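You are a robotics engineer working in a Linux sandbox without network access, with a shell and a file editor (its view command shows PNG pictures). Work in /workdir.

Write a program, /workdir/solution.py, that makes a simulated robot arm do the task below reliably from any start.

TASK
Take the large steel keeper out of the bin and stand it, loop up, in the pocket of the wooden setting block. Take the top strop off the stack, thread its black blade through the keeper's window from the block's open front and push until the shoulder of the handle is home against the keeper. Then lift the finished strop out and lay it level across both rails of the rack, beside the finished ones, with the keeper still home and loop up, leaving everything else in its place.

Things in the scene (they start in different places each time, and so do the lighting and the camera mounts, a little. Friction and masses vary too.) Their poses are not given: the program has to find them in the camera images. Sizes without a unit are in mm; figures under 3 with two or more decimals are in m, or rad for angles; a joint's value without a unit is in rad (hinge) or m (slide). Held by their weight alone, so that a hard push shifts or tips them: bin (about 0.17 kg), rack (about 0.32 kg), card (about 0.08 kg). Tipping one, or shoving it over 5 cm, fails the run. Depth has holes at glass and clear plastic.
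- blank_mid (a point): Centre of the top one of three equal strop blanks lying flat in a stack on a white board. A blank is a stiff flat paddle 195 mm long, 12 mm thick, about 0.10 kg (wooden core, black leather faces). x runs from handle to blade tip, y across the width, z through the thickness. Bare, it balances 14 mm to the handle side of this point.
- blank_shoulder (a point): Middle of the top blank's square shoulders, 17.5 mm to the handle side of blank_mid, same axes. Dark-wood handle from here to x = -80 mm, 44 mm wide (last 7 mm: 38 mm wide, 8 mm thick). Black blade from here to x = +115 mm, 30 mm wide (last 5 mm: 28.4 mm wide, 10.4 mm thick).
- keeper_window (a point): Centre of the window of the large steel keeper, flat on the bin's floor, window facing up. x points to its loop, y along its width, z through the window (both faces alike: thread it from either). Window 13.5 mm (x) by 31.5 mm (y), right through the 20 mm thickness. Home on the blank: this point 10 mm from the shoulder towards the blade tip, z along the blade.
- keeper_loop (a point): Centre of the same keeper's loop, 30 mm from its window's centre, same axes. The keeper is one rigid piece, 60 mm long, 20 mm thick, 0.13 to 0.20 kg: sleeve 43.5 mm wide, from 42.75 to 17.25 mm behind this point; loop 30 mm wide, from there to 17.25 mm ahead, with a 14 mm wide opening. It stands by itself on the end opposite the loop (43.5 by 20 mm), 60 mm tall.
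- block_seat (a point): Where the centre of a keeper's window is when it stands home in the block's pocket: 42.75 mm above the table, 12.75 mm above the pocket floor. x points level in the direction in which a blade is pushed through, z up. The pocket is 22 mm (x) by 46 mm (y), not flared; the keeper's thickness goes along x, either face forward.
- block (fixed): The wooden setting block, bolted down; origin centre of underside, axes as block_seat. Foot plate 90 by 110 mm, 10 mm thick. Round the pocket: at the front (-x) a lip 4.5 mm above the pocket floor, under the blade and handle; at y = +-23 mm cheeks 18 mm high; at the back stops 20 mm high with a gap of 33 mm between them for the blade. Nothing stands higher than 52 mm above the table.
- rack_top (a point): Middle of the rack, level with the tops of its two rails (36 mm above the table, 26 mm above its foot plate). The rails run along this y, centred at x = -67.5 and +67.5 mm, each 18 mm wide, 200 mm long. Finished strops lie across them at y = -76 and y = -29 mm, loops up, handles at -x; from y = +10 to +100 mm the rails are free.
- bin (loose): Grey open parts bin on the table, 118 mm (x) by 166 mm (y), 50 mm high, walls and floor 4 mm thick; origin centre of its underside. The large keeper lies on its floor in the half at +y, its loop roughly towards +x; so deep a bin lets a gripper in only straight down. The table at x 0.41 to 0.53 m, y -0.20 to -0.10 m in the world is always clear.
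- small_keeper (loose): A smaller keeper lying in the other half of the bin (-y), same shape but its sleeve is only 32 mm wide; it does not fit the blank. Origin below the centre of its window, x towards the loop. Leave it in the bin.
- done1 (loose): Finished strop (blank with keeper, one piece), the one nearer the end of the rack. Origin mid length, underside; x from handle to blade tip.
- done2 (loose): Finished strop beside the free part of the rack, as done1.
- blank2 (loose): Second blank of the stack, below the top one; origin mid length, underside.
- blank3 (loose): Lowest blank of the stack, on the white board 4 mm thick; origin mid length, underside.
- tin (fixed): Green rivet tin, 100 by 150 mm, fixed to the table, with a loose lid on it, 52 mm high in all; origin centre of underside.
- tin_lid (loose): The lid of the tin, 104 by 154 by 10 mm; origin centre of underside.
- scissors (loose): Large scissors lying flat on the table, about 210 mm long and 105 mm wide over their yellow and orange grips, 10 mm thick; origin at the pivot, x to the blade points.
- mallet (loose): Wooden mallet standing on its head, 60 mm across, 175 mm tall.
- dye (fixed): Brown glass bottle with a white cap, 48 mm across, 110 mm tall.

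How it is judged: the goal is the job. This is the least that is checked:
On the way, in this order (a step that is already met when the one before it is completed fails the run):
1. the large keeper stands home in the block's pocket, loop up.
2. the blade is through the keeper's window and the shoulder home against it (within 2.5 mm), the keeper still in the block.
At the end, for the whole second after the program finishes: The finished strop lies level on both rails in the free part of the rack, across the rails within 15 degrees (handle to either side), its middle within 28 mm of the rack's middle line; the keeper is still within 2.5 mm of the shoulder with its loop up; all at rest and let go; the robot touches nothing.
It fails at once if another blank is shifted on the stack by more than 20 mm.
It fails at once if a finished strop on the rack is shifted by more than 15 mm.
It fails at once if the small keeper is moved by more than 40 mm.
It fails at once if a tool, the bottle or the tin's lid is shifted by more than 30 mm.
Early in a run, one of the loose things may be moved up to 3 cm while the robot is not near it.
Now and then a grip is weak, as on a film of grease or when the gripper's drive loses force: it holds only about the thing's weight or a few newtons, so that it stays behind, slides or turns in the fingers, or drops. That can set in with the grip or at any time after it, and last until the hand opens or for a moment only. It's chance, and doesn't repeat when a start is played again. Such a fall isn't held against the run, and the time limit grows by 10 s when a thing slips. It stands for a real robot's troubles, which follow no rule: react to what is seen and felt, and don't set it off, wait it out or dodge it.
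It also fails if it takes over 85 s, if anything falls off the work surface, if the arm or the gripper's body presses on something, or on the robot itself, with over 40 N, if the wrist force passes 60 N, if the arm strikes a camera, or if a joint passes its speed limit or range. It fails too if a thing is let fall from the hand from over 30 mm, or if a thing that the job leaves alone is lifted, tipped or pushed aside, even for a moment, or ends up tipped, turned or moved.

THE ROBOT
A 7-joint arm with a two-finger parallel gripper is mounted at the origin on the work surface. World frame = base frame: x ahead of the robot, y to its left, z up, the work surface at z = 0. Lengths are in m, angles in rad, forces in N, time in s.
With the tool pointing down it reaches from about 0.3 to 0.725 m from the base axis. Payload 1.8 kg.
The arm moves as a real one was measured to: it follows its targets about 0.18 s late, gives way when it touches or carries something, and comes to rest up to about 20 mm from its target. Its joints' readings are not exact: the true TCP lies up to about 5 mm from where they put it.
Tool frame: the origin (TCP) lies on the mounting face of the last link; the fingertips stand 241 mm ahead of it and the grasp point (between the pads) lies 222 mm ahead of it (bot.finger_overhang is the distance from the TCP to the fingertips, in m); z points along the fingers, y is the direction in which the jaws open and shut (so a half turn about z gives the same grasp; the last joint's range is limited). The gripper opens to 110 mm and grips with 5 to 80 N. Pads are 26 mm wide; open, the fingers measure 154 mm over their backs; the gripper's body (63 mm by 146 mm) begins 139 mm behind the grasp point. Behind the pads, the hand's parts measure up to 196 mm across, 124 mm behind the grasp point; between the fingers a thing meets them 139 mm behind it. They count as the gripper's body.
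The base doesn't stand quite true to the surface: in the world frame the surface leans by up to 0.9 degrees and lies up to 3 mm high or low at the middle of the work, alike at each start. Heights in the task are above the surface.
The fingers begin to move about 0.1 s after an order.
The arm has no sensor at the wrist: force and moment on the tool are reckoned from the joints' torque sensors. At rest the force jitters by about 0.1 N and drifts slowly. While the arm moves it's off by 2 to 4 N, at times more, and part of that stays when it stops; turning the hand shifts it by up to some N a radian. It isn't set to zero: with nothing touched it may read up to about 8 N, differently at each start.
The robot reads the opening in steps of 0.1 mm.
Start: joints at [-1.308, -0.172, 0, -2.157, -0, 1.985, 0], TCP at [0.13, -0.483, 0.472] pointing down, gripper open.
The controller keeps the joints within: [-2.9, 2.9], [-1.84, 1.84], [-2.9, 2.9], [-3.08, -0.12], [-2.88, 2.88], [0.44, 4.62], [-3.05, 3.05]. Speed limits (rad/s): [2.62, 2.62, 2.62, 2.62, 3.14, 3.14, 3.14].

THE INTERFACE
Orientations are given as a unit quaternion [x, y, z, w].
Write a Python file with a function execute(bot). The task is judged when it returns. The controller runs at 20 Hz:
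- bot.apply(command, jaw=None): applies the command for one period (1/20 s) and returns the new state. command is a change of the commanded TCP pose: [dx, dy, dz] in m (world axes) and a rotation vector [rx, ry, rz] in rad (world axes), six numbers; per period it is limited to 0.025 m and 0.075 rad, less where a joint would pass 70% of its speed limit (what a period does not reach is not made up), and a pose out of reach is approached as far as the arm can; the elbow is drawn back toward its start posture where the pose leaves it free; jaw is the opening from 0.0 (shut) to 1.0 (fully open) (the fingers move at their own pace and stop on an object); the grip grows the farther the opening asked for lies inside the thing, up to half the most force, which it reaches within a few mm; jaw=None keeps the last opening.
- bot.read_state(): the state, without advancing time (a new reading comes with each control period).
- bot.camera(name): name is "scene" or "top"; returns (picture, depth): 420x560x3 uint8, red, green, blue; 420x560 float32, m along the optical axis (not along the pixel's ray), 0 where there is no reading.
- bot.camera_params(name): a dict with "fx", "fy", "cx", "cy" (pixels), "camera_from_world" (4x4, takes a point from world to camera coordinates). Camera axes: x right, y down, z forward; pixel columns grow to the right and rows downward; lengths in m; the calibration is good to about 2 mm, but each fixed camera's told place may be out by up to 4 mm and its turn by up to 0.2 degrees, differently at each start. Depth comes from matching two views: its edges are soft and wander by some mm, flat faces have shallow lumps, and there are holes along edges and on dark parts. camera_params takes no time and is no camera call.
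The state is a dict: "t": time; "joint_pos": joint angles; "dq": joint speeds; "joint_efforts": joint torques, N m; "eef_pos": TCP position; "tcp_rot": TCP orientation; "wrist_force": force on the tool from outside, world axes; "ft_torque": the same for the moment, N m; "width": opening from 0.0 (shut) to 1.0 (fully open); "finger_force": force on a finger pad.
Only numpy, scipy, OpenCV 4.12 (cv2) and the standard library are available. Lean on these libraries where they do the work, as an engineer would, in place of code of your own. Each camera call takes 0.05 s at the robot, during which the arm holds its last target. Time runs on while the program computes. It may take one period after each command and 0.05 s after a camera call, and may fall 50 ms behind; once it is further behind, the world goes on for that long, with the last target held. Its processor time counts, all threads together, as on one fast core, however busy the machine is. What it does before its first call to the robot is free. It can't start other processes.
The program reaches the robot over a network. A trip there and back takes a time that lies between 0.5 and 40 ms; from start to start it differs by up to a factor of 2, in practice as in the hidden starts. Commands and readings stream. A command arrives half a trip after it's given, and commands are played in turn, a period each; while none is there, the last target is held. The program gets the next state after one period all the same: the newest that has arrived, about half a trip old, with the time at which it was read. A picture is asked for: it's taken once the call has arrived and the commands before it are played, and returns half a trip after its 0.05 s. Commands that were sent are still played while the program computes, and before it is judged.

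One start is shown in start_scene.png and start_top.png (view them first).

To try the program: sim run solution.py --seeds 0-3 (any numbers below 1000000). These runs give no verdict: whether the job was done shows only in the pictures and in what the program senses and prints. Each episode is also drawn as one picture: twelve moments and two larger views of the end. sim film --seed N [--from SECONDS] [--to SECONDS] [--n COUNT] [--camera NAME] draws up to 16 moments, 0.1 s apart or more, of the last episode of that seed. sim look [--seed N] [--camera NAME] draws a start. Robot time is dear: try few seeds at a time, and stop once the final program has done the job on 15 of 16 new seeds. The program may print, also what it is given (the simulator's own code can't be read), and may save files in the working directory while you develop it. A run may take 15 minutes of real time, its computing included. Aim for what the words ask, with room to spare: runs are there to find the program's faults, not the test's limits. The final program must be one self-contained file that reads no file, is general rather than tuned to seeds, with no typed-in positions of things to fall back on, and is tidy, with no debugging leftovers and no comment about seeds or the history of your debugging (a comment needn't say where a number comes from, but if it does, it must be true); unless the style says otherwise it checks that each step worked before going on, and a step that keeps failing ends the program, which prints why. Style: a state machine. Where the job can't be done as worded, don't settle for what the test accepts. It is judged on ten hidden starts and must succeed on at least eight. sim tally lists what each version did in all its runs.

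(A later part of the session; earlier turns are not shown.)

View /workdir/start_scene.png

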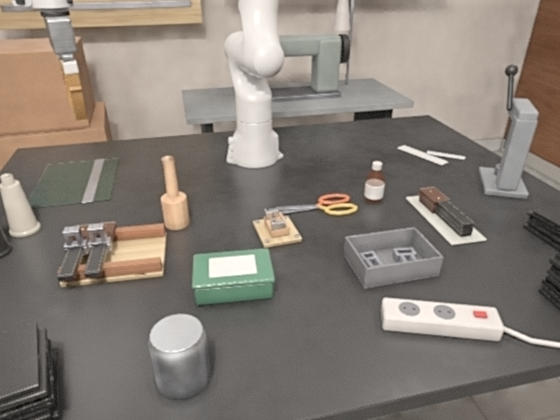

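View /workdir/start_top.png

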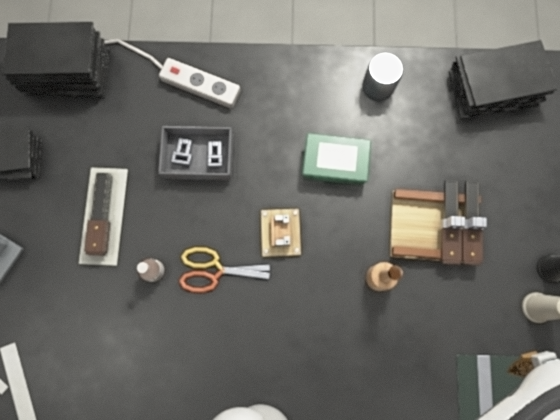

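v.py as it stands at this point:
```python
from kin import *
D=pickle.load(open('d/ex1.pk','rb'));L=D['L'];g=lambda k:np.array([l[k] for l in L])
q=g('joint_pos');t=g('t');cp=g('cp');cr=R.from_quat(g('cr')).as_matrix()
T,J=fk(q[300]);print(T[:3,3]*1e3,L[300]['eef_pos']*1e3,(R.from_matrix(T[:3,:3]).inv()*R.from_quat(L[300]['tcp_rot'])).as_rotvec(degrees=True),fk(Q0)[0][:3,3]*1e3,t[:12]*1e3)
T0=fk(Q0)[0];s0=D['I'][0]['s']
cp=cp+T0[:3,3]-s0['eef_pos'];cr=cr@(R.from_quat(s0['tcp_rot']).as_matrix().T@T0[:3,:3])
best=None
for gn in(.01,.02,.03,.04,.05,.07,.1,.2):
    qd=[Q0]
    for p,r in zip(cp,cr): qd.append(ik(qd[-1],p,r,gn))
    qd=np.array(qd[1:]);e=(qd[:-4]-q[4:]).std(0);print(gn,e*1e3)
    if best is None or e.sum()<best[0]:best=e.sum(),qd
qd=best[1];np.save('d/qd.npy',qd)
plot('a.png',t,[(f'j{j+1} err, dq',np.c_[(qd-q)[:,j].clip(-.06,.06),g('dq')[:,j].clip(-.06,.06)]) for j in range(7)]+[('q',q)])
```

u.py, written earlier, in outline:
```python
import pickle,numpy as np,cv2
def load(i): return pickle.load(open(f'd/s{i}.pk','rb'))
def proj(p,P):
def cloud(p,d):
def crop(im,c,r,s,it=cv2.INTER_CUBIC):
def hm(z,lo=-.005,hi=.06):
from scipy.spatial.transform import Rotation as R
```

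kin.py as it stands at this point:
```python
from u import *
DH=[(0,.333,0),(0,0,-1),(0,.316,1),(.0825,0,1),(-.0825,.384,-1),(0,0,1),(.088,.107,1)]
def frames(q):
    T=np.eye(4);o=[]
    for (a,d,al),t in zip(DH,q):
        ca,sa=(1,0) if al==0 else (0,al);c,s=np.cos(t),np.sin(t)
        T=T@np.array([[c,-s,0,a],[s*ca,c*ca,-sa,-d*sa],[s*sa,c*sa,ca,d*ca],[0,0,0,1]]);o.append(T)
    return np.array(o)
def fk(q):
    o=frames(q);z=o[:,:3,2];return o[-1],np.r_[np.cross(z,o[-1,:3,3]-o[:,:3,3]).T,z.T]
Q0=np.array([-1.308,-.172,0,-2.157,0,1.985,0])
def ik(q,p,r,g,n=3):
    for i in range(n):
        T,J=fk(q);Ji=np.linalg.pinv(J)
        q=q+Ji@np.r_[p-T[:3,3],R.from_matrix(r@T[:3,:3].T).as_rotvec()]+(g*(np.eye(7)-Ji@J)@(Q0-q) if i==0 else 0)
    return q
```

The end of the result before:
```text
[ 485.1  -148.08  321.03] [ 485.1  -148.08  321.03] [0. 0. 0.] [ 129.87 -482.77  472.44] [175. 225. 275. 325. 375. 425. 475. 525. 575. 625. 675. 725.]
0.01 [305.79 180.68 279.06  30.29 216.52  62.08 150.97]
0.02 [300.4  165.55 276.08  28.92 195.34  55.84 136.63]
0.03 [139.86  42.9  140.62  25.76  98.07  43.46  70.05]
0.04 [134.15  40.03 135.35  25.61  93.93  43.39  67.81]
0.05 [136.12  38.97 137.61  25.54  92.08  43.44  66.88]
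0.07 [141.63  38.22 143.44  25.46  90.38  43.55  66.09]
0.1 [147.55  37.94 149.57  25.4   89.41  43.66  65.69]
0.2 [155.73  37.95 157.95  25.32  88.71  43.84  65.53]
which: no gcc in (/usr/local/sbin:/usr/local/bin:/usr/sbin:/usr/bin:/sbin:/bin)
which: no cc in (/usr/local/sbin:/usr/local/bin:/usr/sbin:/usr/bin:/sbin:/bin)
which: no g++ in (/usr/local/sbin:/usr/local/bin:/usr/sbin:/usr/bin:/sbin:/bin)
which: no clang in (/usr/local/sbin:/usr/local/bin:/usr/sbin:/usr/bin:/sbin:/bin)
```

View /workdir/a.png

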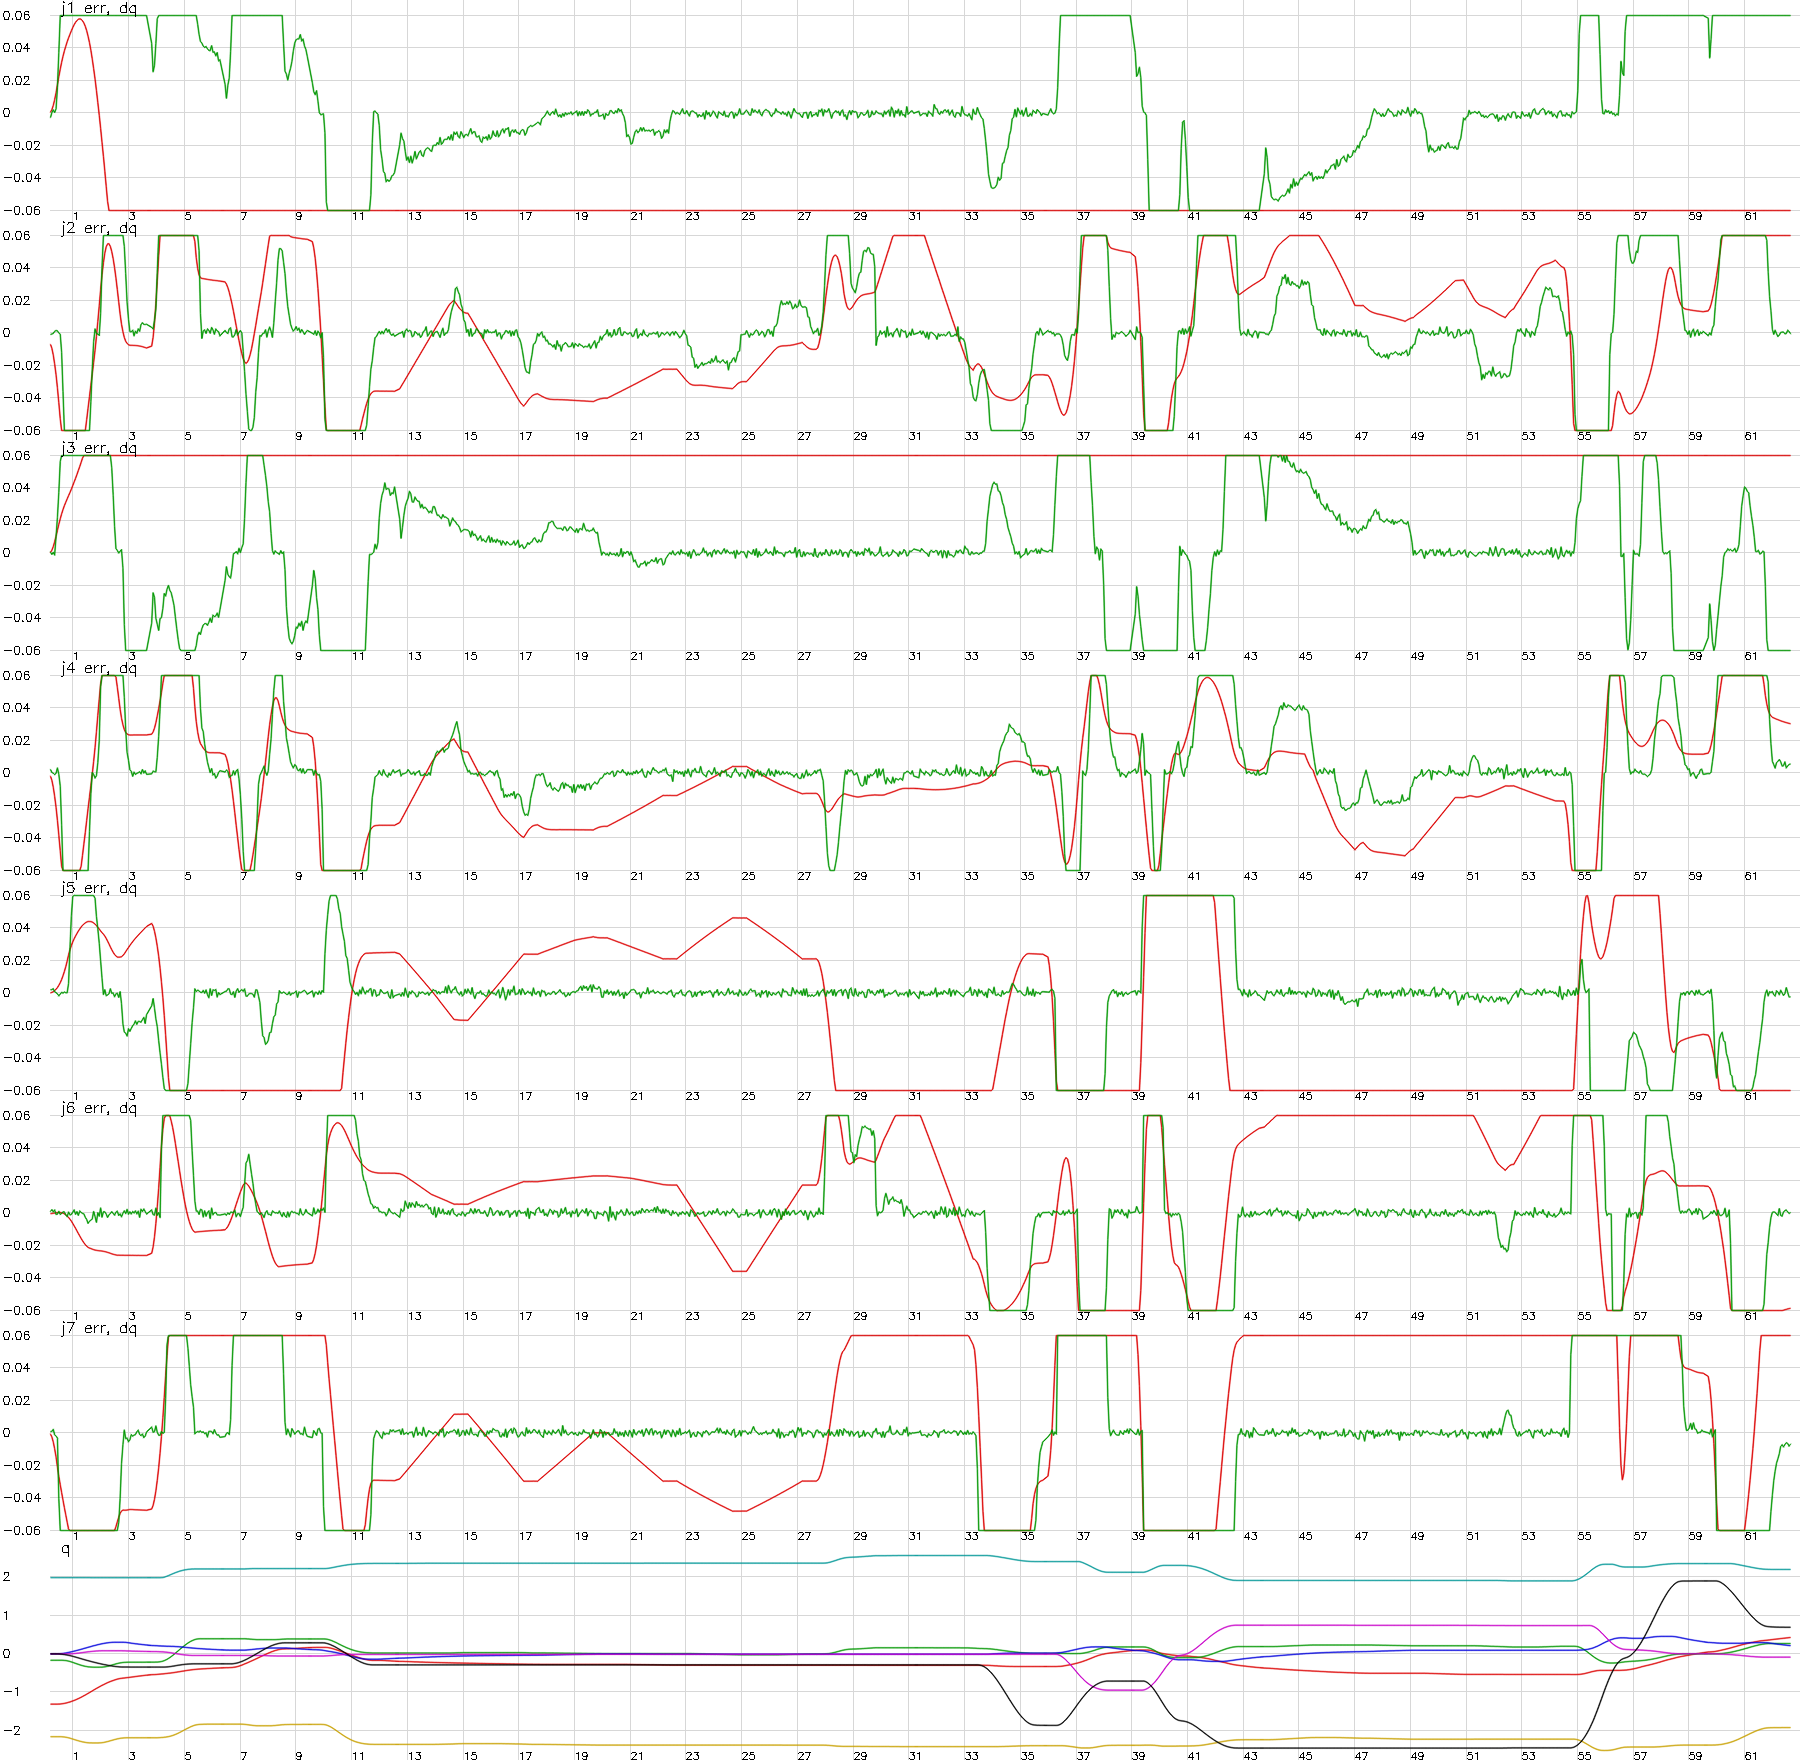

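```bash
cd /workdir; sed -i 's/(g\*(np.eye(7)-Ji@J)@(Q0-q)/((np.eye(7)-Ji@J)@(g*(Q0-q))/' kin.py; cat > v.py <<'E'
from kin import *
from scipy.optimize import least_squares
D=pickle.load(open('d/ex1.pk','rb'));L=D['L'];g=lambda k:np.array([l[k] for l in L])
q=g('joint_pos');t=g('t');cp=g('cp');cr=R.from_quat(g('cr')).as_matrix()
T0=fk(Q0)[0];s0=D['I'][0]['s']
cp=cp+T0[:3,3]-s0['eef_pos'];cr=cr@(R.from_quat(s0['tcp_rot']).as_matrix().T@T0[:3,:3])
def run(gn):
    qd=[Q0]
    for p,r in zip(cp,cr): qd.append(ik(qd[-1],p,r,gn,2))
    return np.array(qd[1:])
for w in ([0,1,1,1,1,1,0],[0,0,1,0,0,0,0],[0,1,1,1,0,0,0],[0,0,1,0,1,0,0]):
  for gn in(.02,.035,.05,.1):
    qd=run(gn*np.array(w));print(w,gn,(qd[:-4]-q[4:]).std(0)*1e3)
r=least_squares(lambda x:(run(x)[:-4]-q[4:])[:,[0,2]].ravel(),np.array([0,1,1,1,0,0,0])*.04,diff_step=None,max_nfev=8,loss='soft_l1',f_scale=.02);print(r.x*100)
qd=run(r.x);np.save('d/qd.npy',qd);print((qd[:-4]-q[4:]).std(0)*1e3)
Kx=np.diag([750,750,750,15,15,15]);Kq=np.diag([40,30,50,25,35,25,10]);Dx=np.diag([37,37,37,2,2,2]);Dq=np.diag([4,6,5,5,3,2,1])
dq=g('dq');tau=[]
for i in range(len(t)):
    J=fk(q[i])[1];tau.append((J.T@Kx@J+Kq)@(qd[max(i-1,0)]-q[i])-(J.T@Dx@J+Dq)@dq[i])
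tau=np.array(tau)
plot('a.png',t,[(f'j{j+1} tau, dq, err',np.c_[tau[:,j].clip(-5,5),dq[:,j].clip(-.04,.04)*25,(qd-q)[:,j].clip(-.04,.04)*50]) for j in range(7)])
E
python3 v.py
```

View /workdir/a.png

```text
[0, 1, 1, 1, 1, 1, 0] 0.02 [52.52 24.45 55.22 24.22 21.94 24.98 24.21]
[0, 1, 1, 1, 1, 1, 0] 0.035 [ 9.72 23.72  8.41 24.09 12.76 24.03 21.15]
[0, 1, 1, 1, 1, 1, 0] 0.05 [41.89 23.68 41.26 24.01 14.71 23.52 21.79]
[0, 1, 1, 1, 1, 1, 0] 0.1 [94.13 23.93 93.6  23.88 22.6  22.88 24.95]
[0, 0, 1, 0, 0, 0, 0] 0.02 [76.57 24.49 79.77 24.21 25.57 25.96 26.25]
[0, 0, 1, 0, 0, 0, 0] 0.035 [42.47 23.81 43.1  24.09 14.07 25.17 21.68]
[0, 0, 1, 0, 0, 0, 0] 0.05 [46.5  23.75 45.98 24.02 13.31 24.72 21.23]
[0, 0, 1, 0, 0, 0, 0] 0.1 [83.19 23.93 82.29 23.92 19.88 24.1  23.29]
[0, 1, 1, 1, 0, 0, 0] 0.02 [72.34 24.43 75.25 24.2  23.7  25.9  25.27]
[0, 1, 1, 1, 0, 0, 0] 0.035 [40.09 23.79 40.53 24.09 13.33 25.12 21.24]
[0, 1, 1, 1, 0, 0, 0] 0.05 [46.19 23.74 45.68 24.02 13.51 24.67 21.09]
[0, 1, 1, 1, 0, 0, 0] 0.1 [83.62 23.93 82.77 23.91 20.26 24.08 23.32]
[0, 0, 1, 0, 1, 0, 0] 0.02 [54.52 24.5  57.5  24.22 23.07 25.07 24.86]
[0, 0, 1, 0, 1, 0, 0] 0.035 [ 9.07 23.75  7.69 24.09 12.97 24.1  21.42]
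[0, 0, 1, 0, 1, 0, 0] 0.05 [41.41 23.71 40.62 24.01 14.48 23.57 21.91]
[0, 0, 1, 0, 1, 0, 0] 0.1 [94.63 23.94 94.04 23.88 22.57 22.91 25.08]
[ -0.03   2.79   3.36 -17.77   2.77   6.27   0.05]
[ 6.41 23.74  5.59 24.09 13.01 24.15 21.4 ]
```

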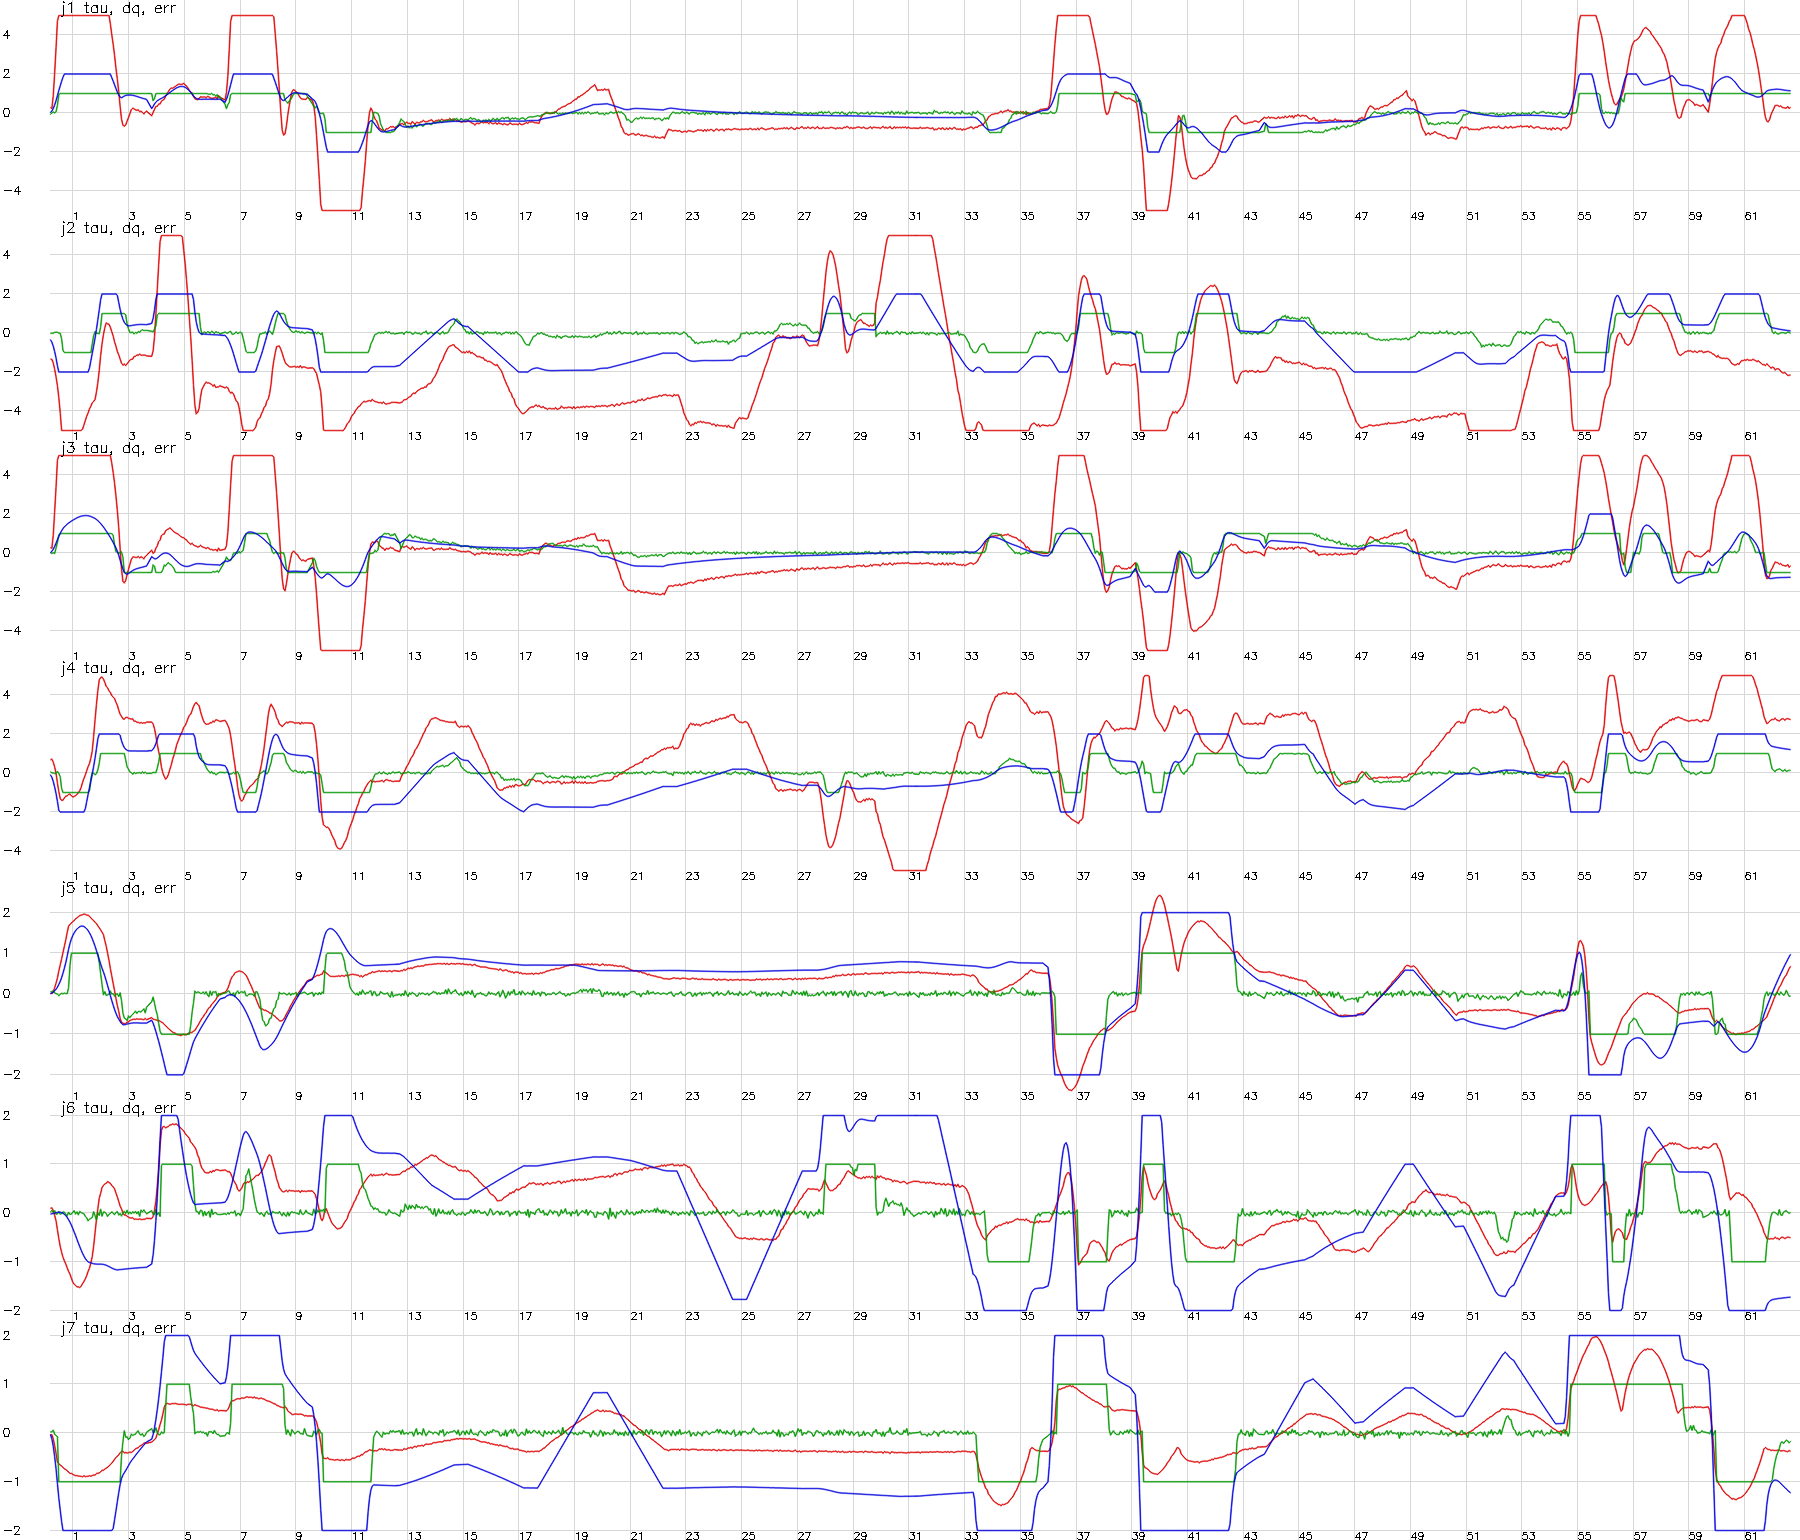

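```bash
cd /workdir; cat >> kin.py <<'E'
Kx=np.diag([750,750,750,15,15,15.]);Kq=np.diag([40,30,50,25,35,25,10.]);Dx=np.diag([37,37,37,2,2,2.]);Dq=np.diag([4,6,5,5,3,2,1.])
MS=[2.9,2.9,2.2,2.6,2.3,1.8,2.0];CM=np.array([[0,-.02,-.04],[0,-.07,.01],[.04,0,-.03],[-.046,.063,0],[0,.03,-.1],[.06,-.04,-.01],[0,0,.03]]);IN=[.02,.03,.02,.03,.03,.005,.005]
def mass(q):
    o=frames(q);z=o[:,:3,2];M=np.diag([.2,.2,.2,.2,.07,.07,.07])
    for i in range(7):
        c=o[i,:3,3]+o[i,:3,:3]@CM[i];Jv=np.cross(z,c-o[:,:3,3]);Jv[i+1:]=0;Jw=z.copy();Jw[i+1:]=0;M=M+MS[i]*Jv@Jv.T+IN[i]*Jw@Jw.T
    return M
E
cat > v.py <<'E'
from kin import *
from scipy.optimize import least_squares
from scipy.signal import lfilter
D=pickle.load(open('d/ex1.pk','rb'));L=D['L'];g=lambda k:np.array([l[k] for l in L])
q=g('joint_pos');t=g('t');qd=np.load('d/qd.npy');dq=np.gradient(q,t,axis=0);ddq=np.gradient(dq,t,axis=0)
J=np.array([fk(a)[1] for a in q]);M=np.array([mass(a) for a in q]);Z=np.array([fk(a)[0][:3,2] for a in q])
ok=((t<29.3)|(t>33.5));gap=np.where(np.diff(t)>.06)[0]
for i in gap: ok[i-2:i+5]=False
mv=(abs(dq)>.004)&ok[:,None]
tt=np.arange(t[0],t[-1]+1,.005);Q=np.array([np.interp(tt,t,qd[:,j]) for j in range(7)])
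def res(x):
    d,tf,ms,mg,ml,kx,kr,dx,dr=x[:9];f=x[9:16];dq_=x[16:23];kq=x[23:30]
    a=np.exp(-.005/abs(tf));Qf=lfilter([1-a],[1,-a],Q-Q[:,:1])+Q[:,:1]
    e=np.array([np.interp(t-d,tt,Qf[j]) for j in range(7)]).T-q
    w=np.einsum('nij,nj->ni',J,e)*np.repeat([kx,kr],3)-np.einsum('nij,nj->ni',J,dq)*np.repeat([dx,dr],3)
    w[:,2]-=mg;w[:,3:]+=np.cross(Z*ml,[0,0,-1])
    tau=np.einsum('nij,ni->nj',J,w)+kq*e-dq_*dq-ms*np.einsum('nij,nj->ni',M,ddq)
    res.tau=tau
    return np.r_[(tau-f*np.sign(dq))[mv],(kx-750),(kr-15)*10,(kq-np.diag(Kq))*10]
r=least_squares(res,np.r_[.05,.03,1,4,.3,750,15,37,2,np.ones(7),np.diag(Dq),np.diag(Kq)],loss='soft_l1',f_scale=.2,x_scale='jac');np.set_printoptions(precision=3);print(r.x,r.fun.std());res(r.x)
ims=[]
for j in range(8):
    im=np.full((400,450,3),255,np.uint8);cv2.line(im,(0,200),(450,200),(200,)*3)
    if j<7:
      for a,b in zip(dq[ok,j],res.tau[ok,j]):cv2.circle(im,(int(225+np.arcsinh(a/.001)*28),int(200-b*70)),1,(200,0,0))
    ims.append(im)
cv2.imwrite('a.png',np.vstack([np.hstack(ims[:4]),np.hstack(ims[4:])]))
E
python3 v.py
```

View /workdir/a.png

```text
[  0.009   0.105   1.562   3.734   0.027 578.846  15.01   48.921   1.555   0.463   1.393   0.215   0.996   0.648   0.69    0.426   2.056   5.982   3.658   5.115   2.651   1.495   0.824  39.997
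  29.985  49.997  24.993  34.999  25.     10.   ] 2.7886843889590986
```

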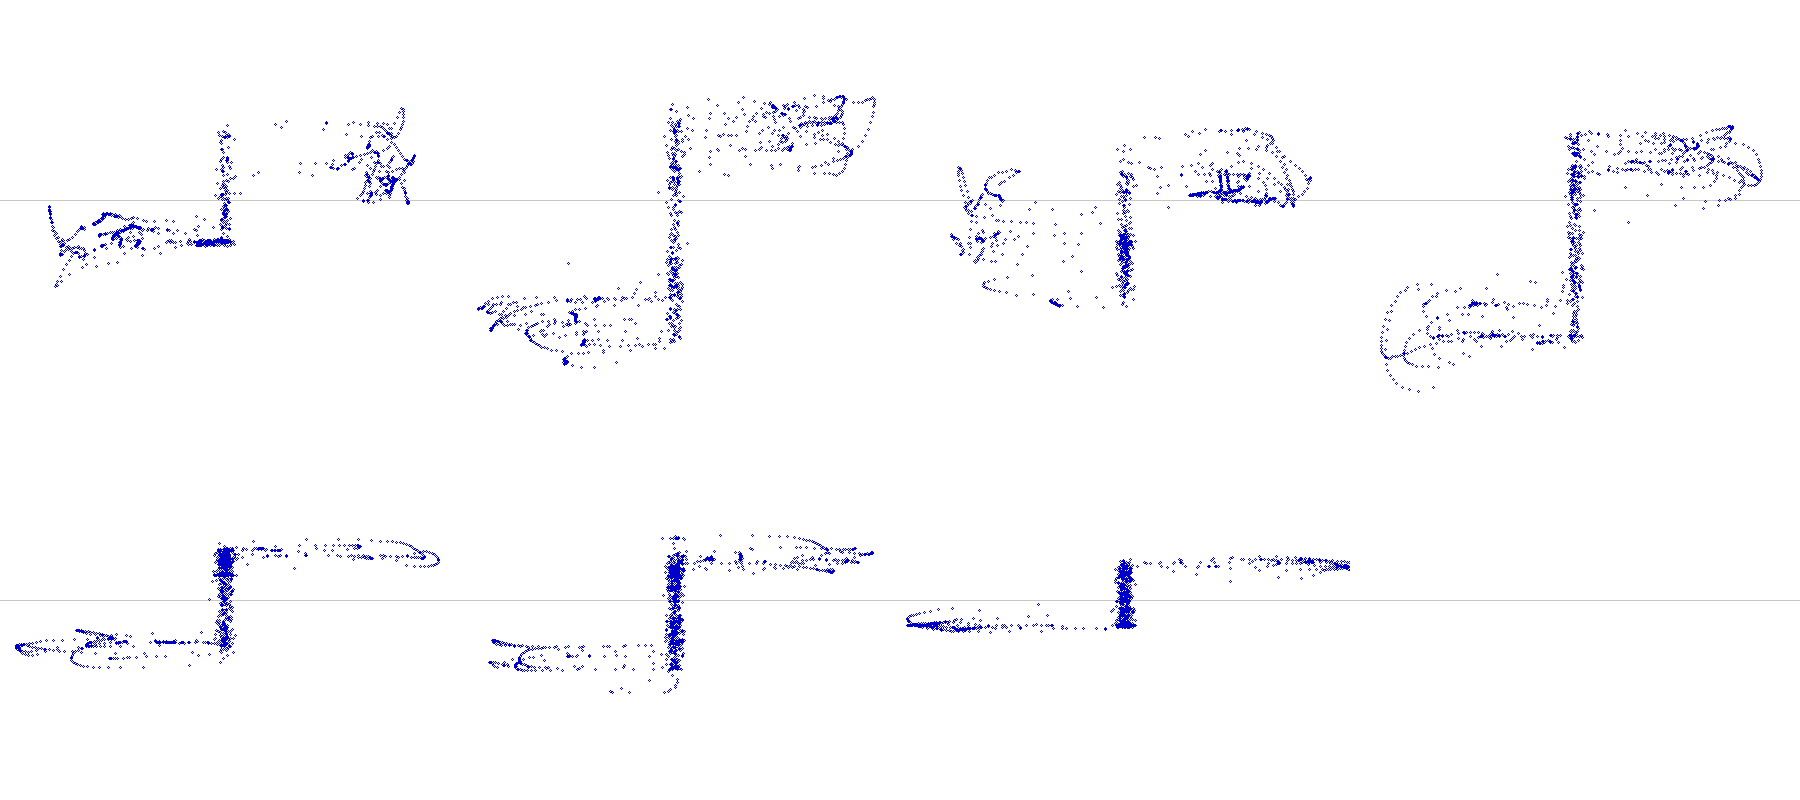

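```bash
cd /workdir; cat >> u.py <<'E'
def rect(im,p,O,U,V,ur,vr,s=4,grid=True):
    u,v=np.meshgrid(np.arange(ur[0],ur[1],1/s),np.arange(vr[0],vr[1],1/s))
    uv=proj(p,np.array(O)+u[...,None]*1e-3*np.array(U)+v[...,None]*1e-3*np.array(V)).astype(np.float32)
    o=cv2.remap(np.ascontiguousarray(im[...,::-1]),uv,None,cv2.INTER_CUBIC)
    return addgrid(o,ur,vr,s) if grid else o
def addgrid(o,ur,vr,s):
    for a in range(-300,300,10):
        for b in range(-300,300,10):
            cv2.circle(o,(int((a-ur[0])*s),int((b-vr[0])*s)),2 if a%50==0 and b%50==0 else 1,(0,0,255) if a==0 or b==0 else (255,255,0),-1)
    return o
E
cat > v.py <<'E'
from u import *
D=pickle.load(open('d/ex1.pk','rb'));o=[]
for k,n,side in[(1,'scene',0),(2,'scene',0),(5,'scene',0),(7,'top',0),(6,'scene',1),(7,'scene',1),(8,'scene',1),(8,'top',0)]:
    I=D['I'][k];s=I['s'];r=R.from_quat(s['tcp_rot']).as_matrix();tip=s['eef_pos']+r[:,2]*.241;c=np.linalg.inv(D[n+'_p']['camera_from_world'])[:3,3];print(s['width']*110,tip*1e3)
    if side==0:o.append(rect(I[n][0],D[n+'_p'],tip+r[:,0]*.013*np.sign(r[:,0]@(c-tip)),r[:,1],r[:,2],(-80,80),(-220,20),3))
    else:o.append(rect(I[n][0],D[n+'_p'],tip+r[:,1]*(s['width']*.055+.005)*np.sign(r[:,1]@(c-tip)),r[:,0],r[:,2],(-80,80),(-220,20),3))
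cv2.imwrite('a.png',np.vstack([np.hstack(o[:4]),np.hstack(o[4:])]))
E
python3 v.py; sim film --seed 0 --from 30.5 --to 42.9 --n 2
```

View /workdir/a.png

View /workdir/pics/film_9_0.png

```text
49.455203619909504 [ 470.81 -146.24  237.56]
49.455203619909504 [ 614.87 -167.53   77.36]
0.45791855203619913 [ 469.09 -148.23    3.68]
49.455203619909504 [ 465.86 -115.19   54.49]
49.455203619909504 [ 470.92 -150.68   71.54]
49.455203619909504 [ 465.86 -115.19   54.49]
29.650226244343894 [466.43   0.71  95.66]
29.650226244343894 [466.43   0.71  95.66]
picture: /workdir/pics/part_0_0.png
```

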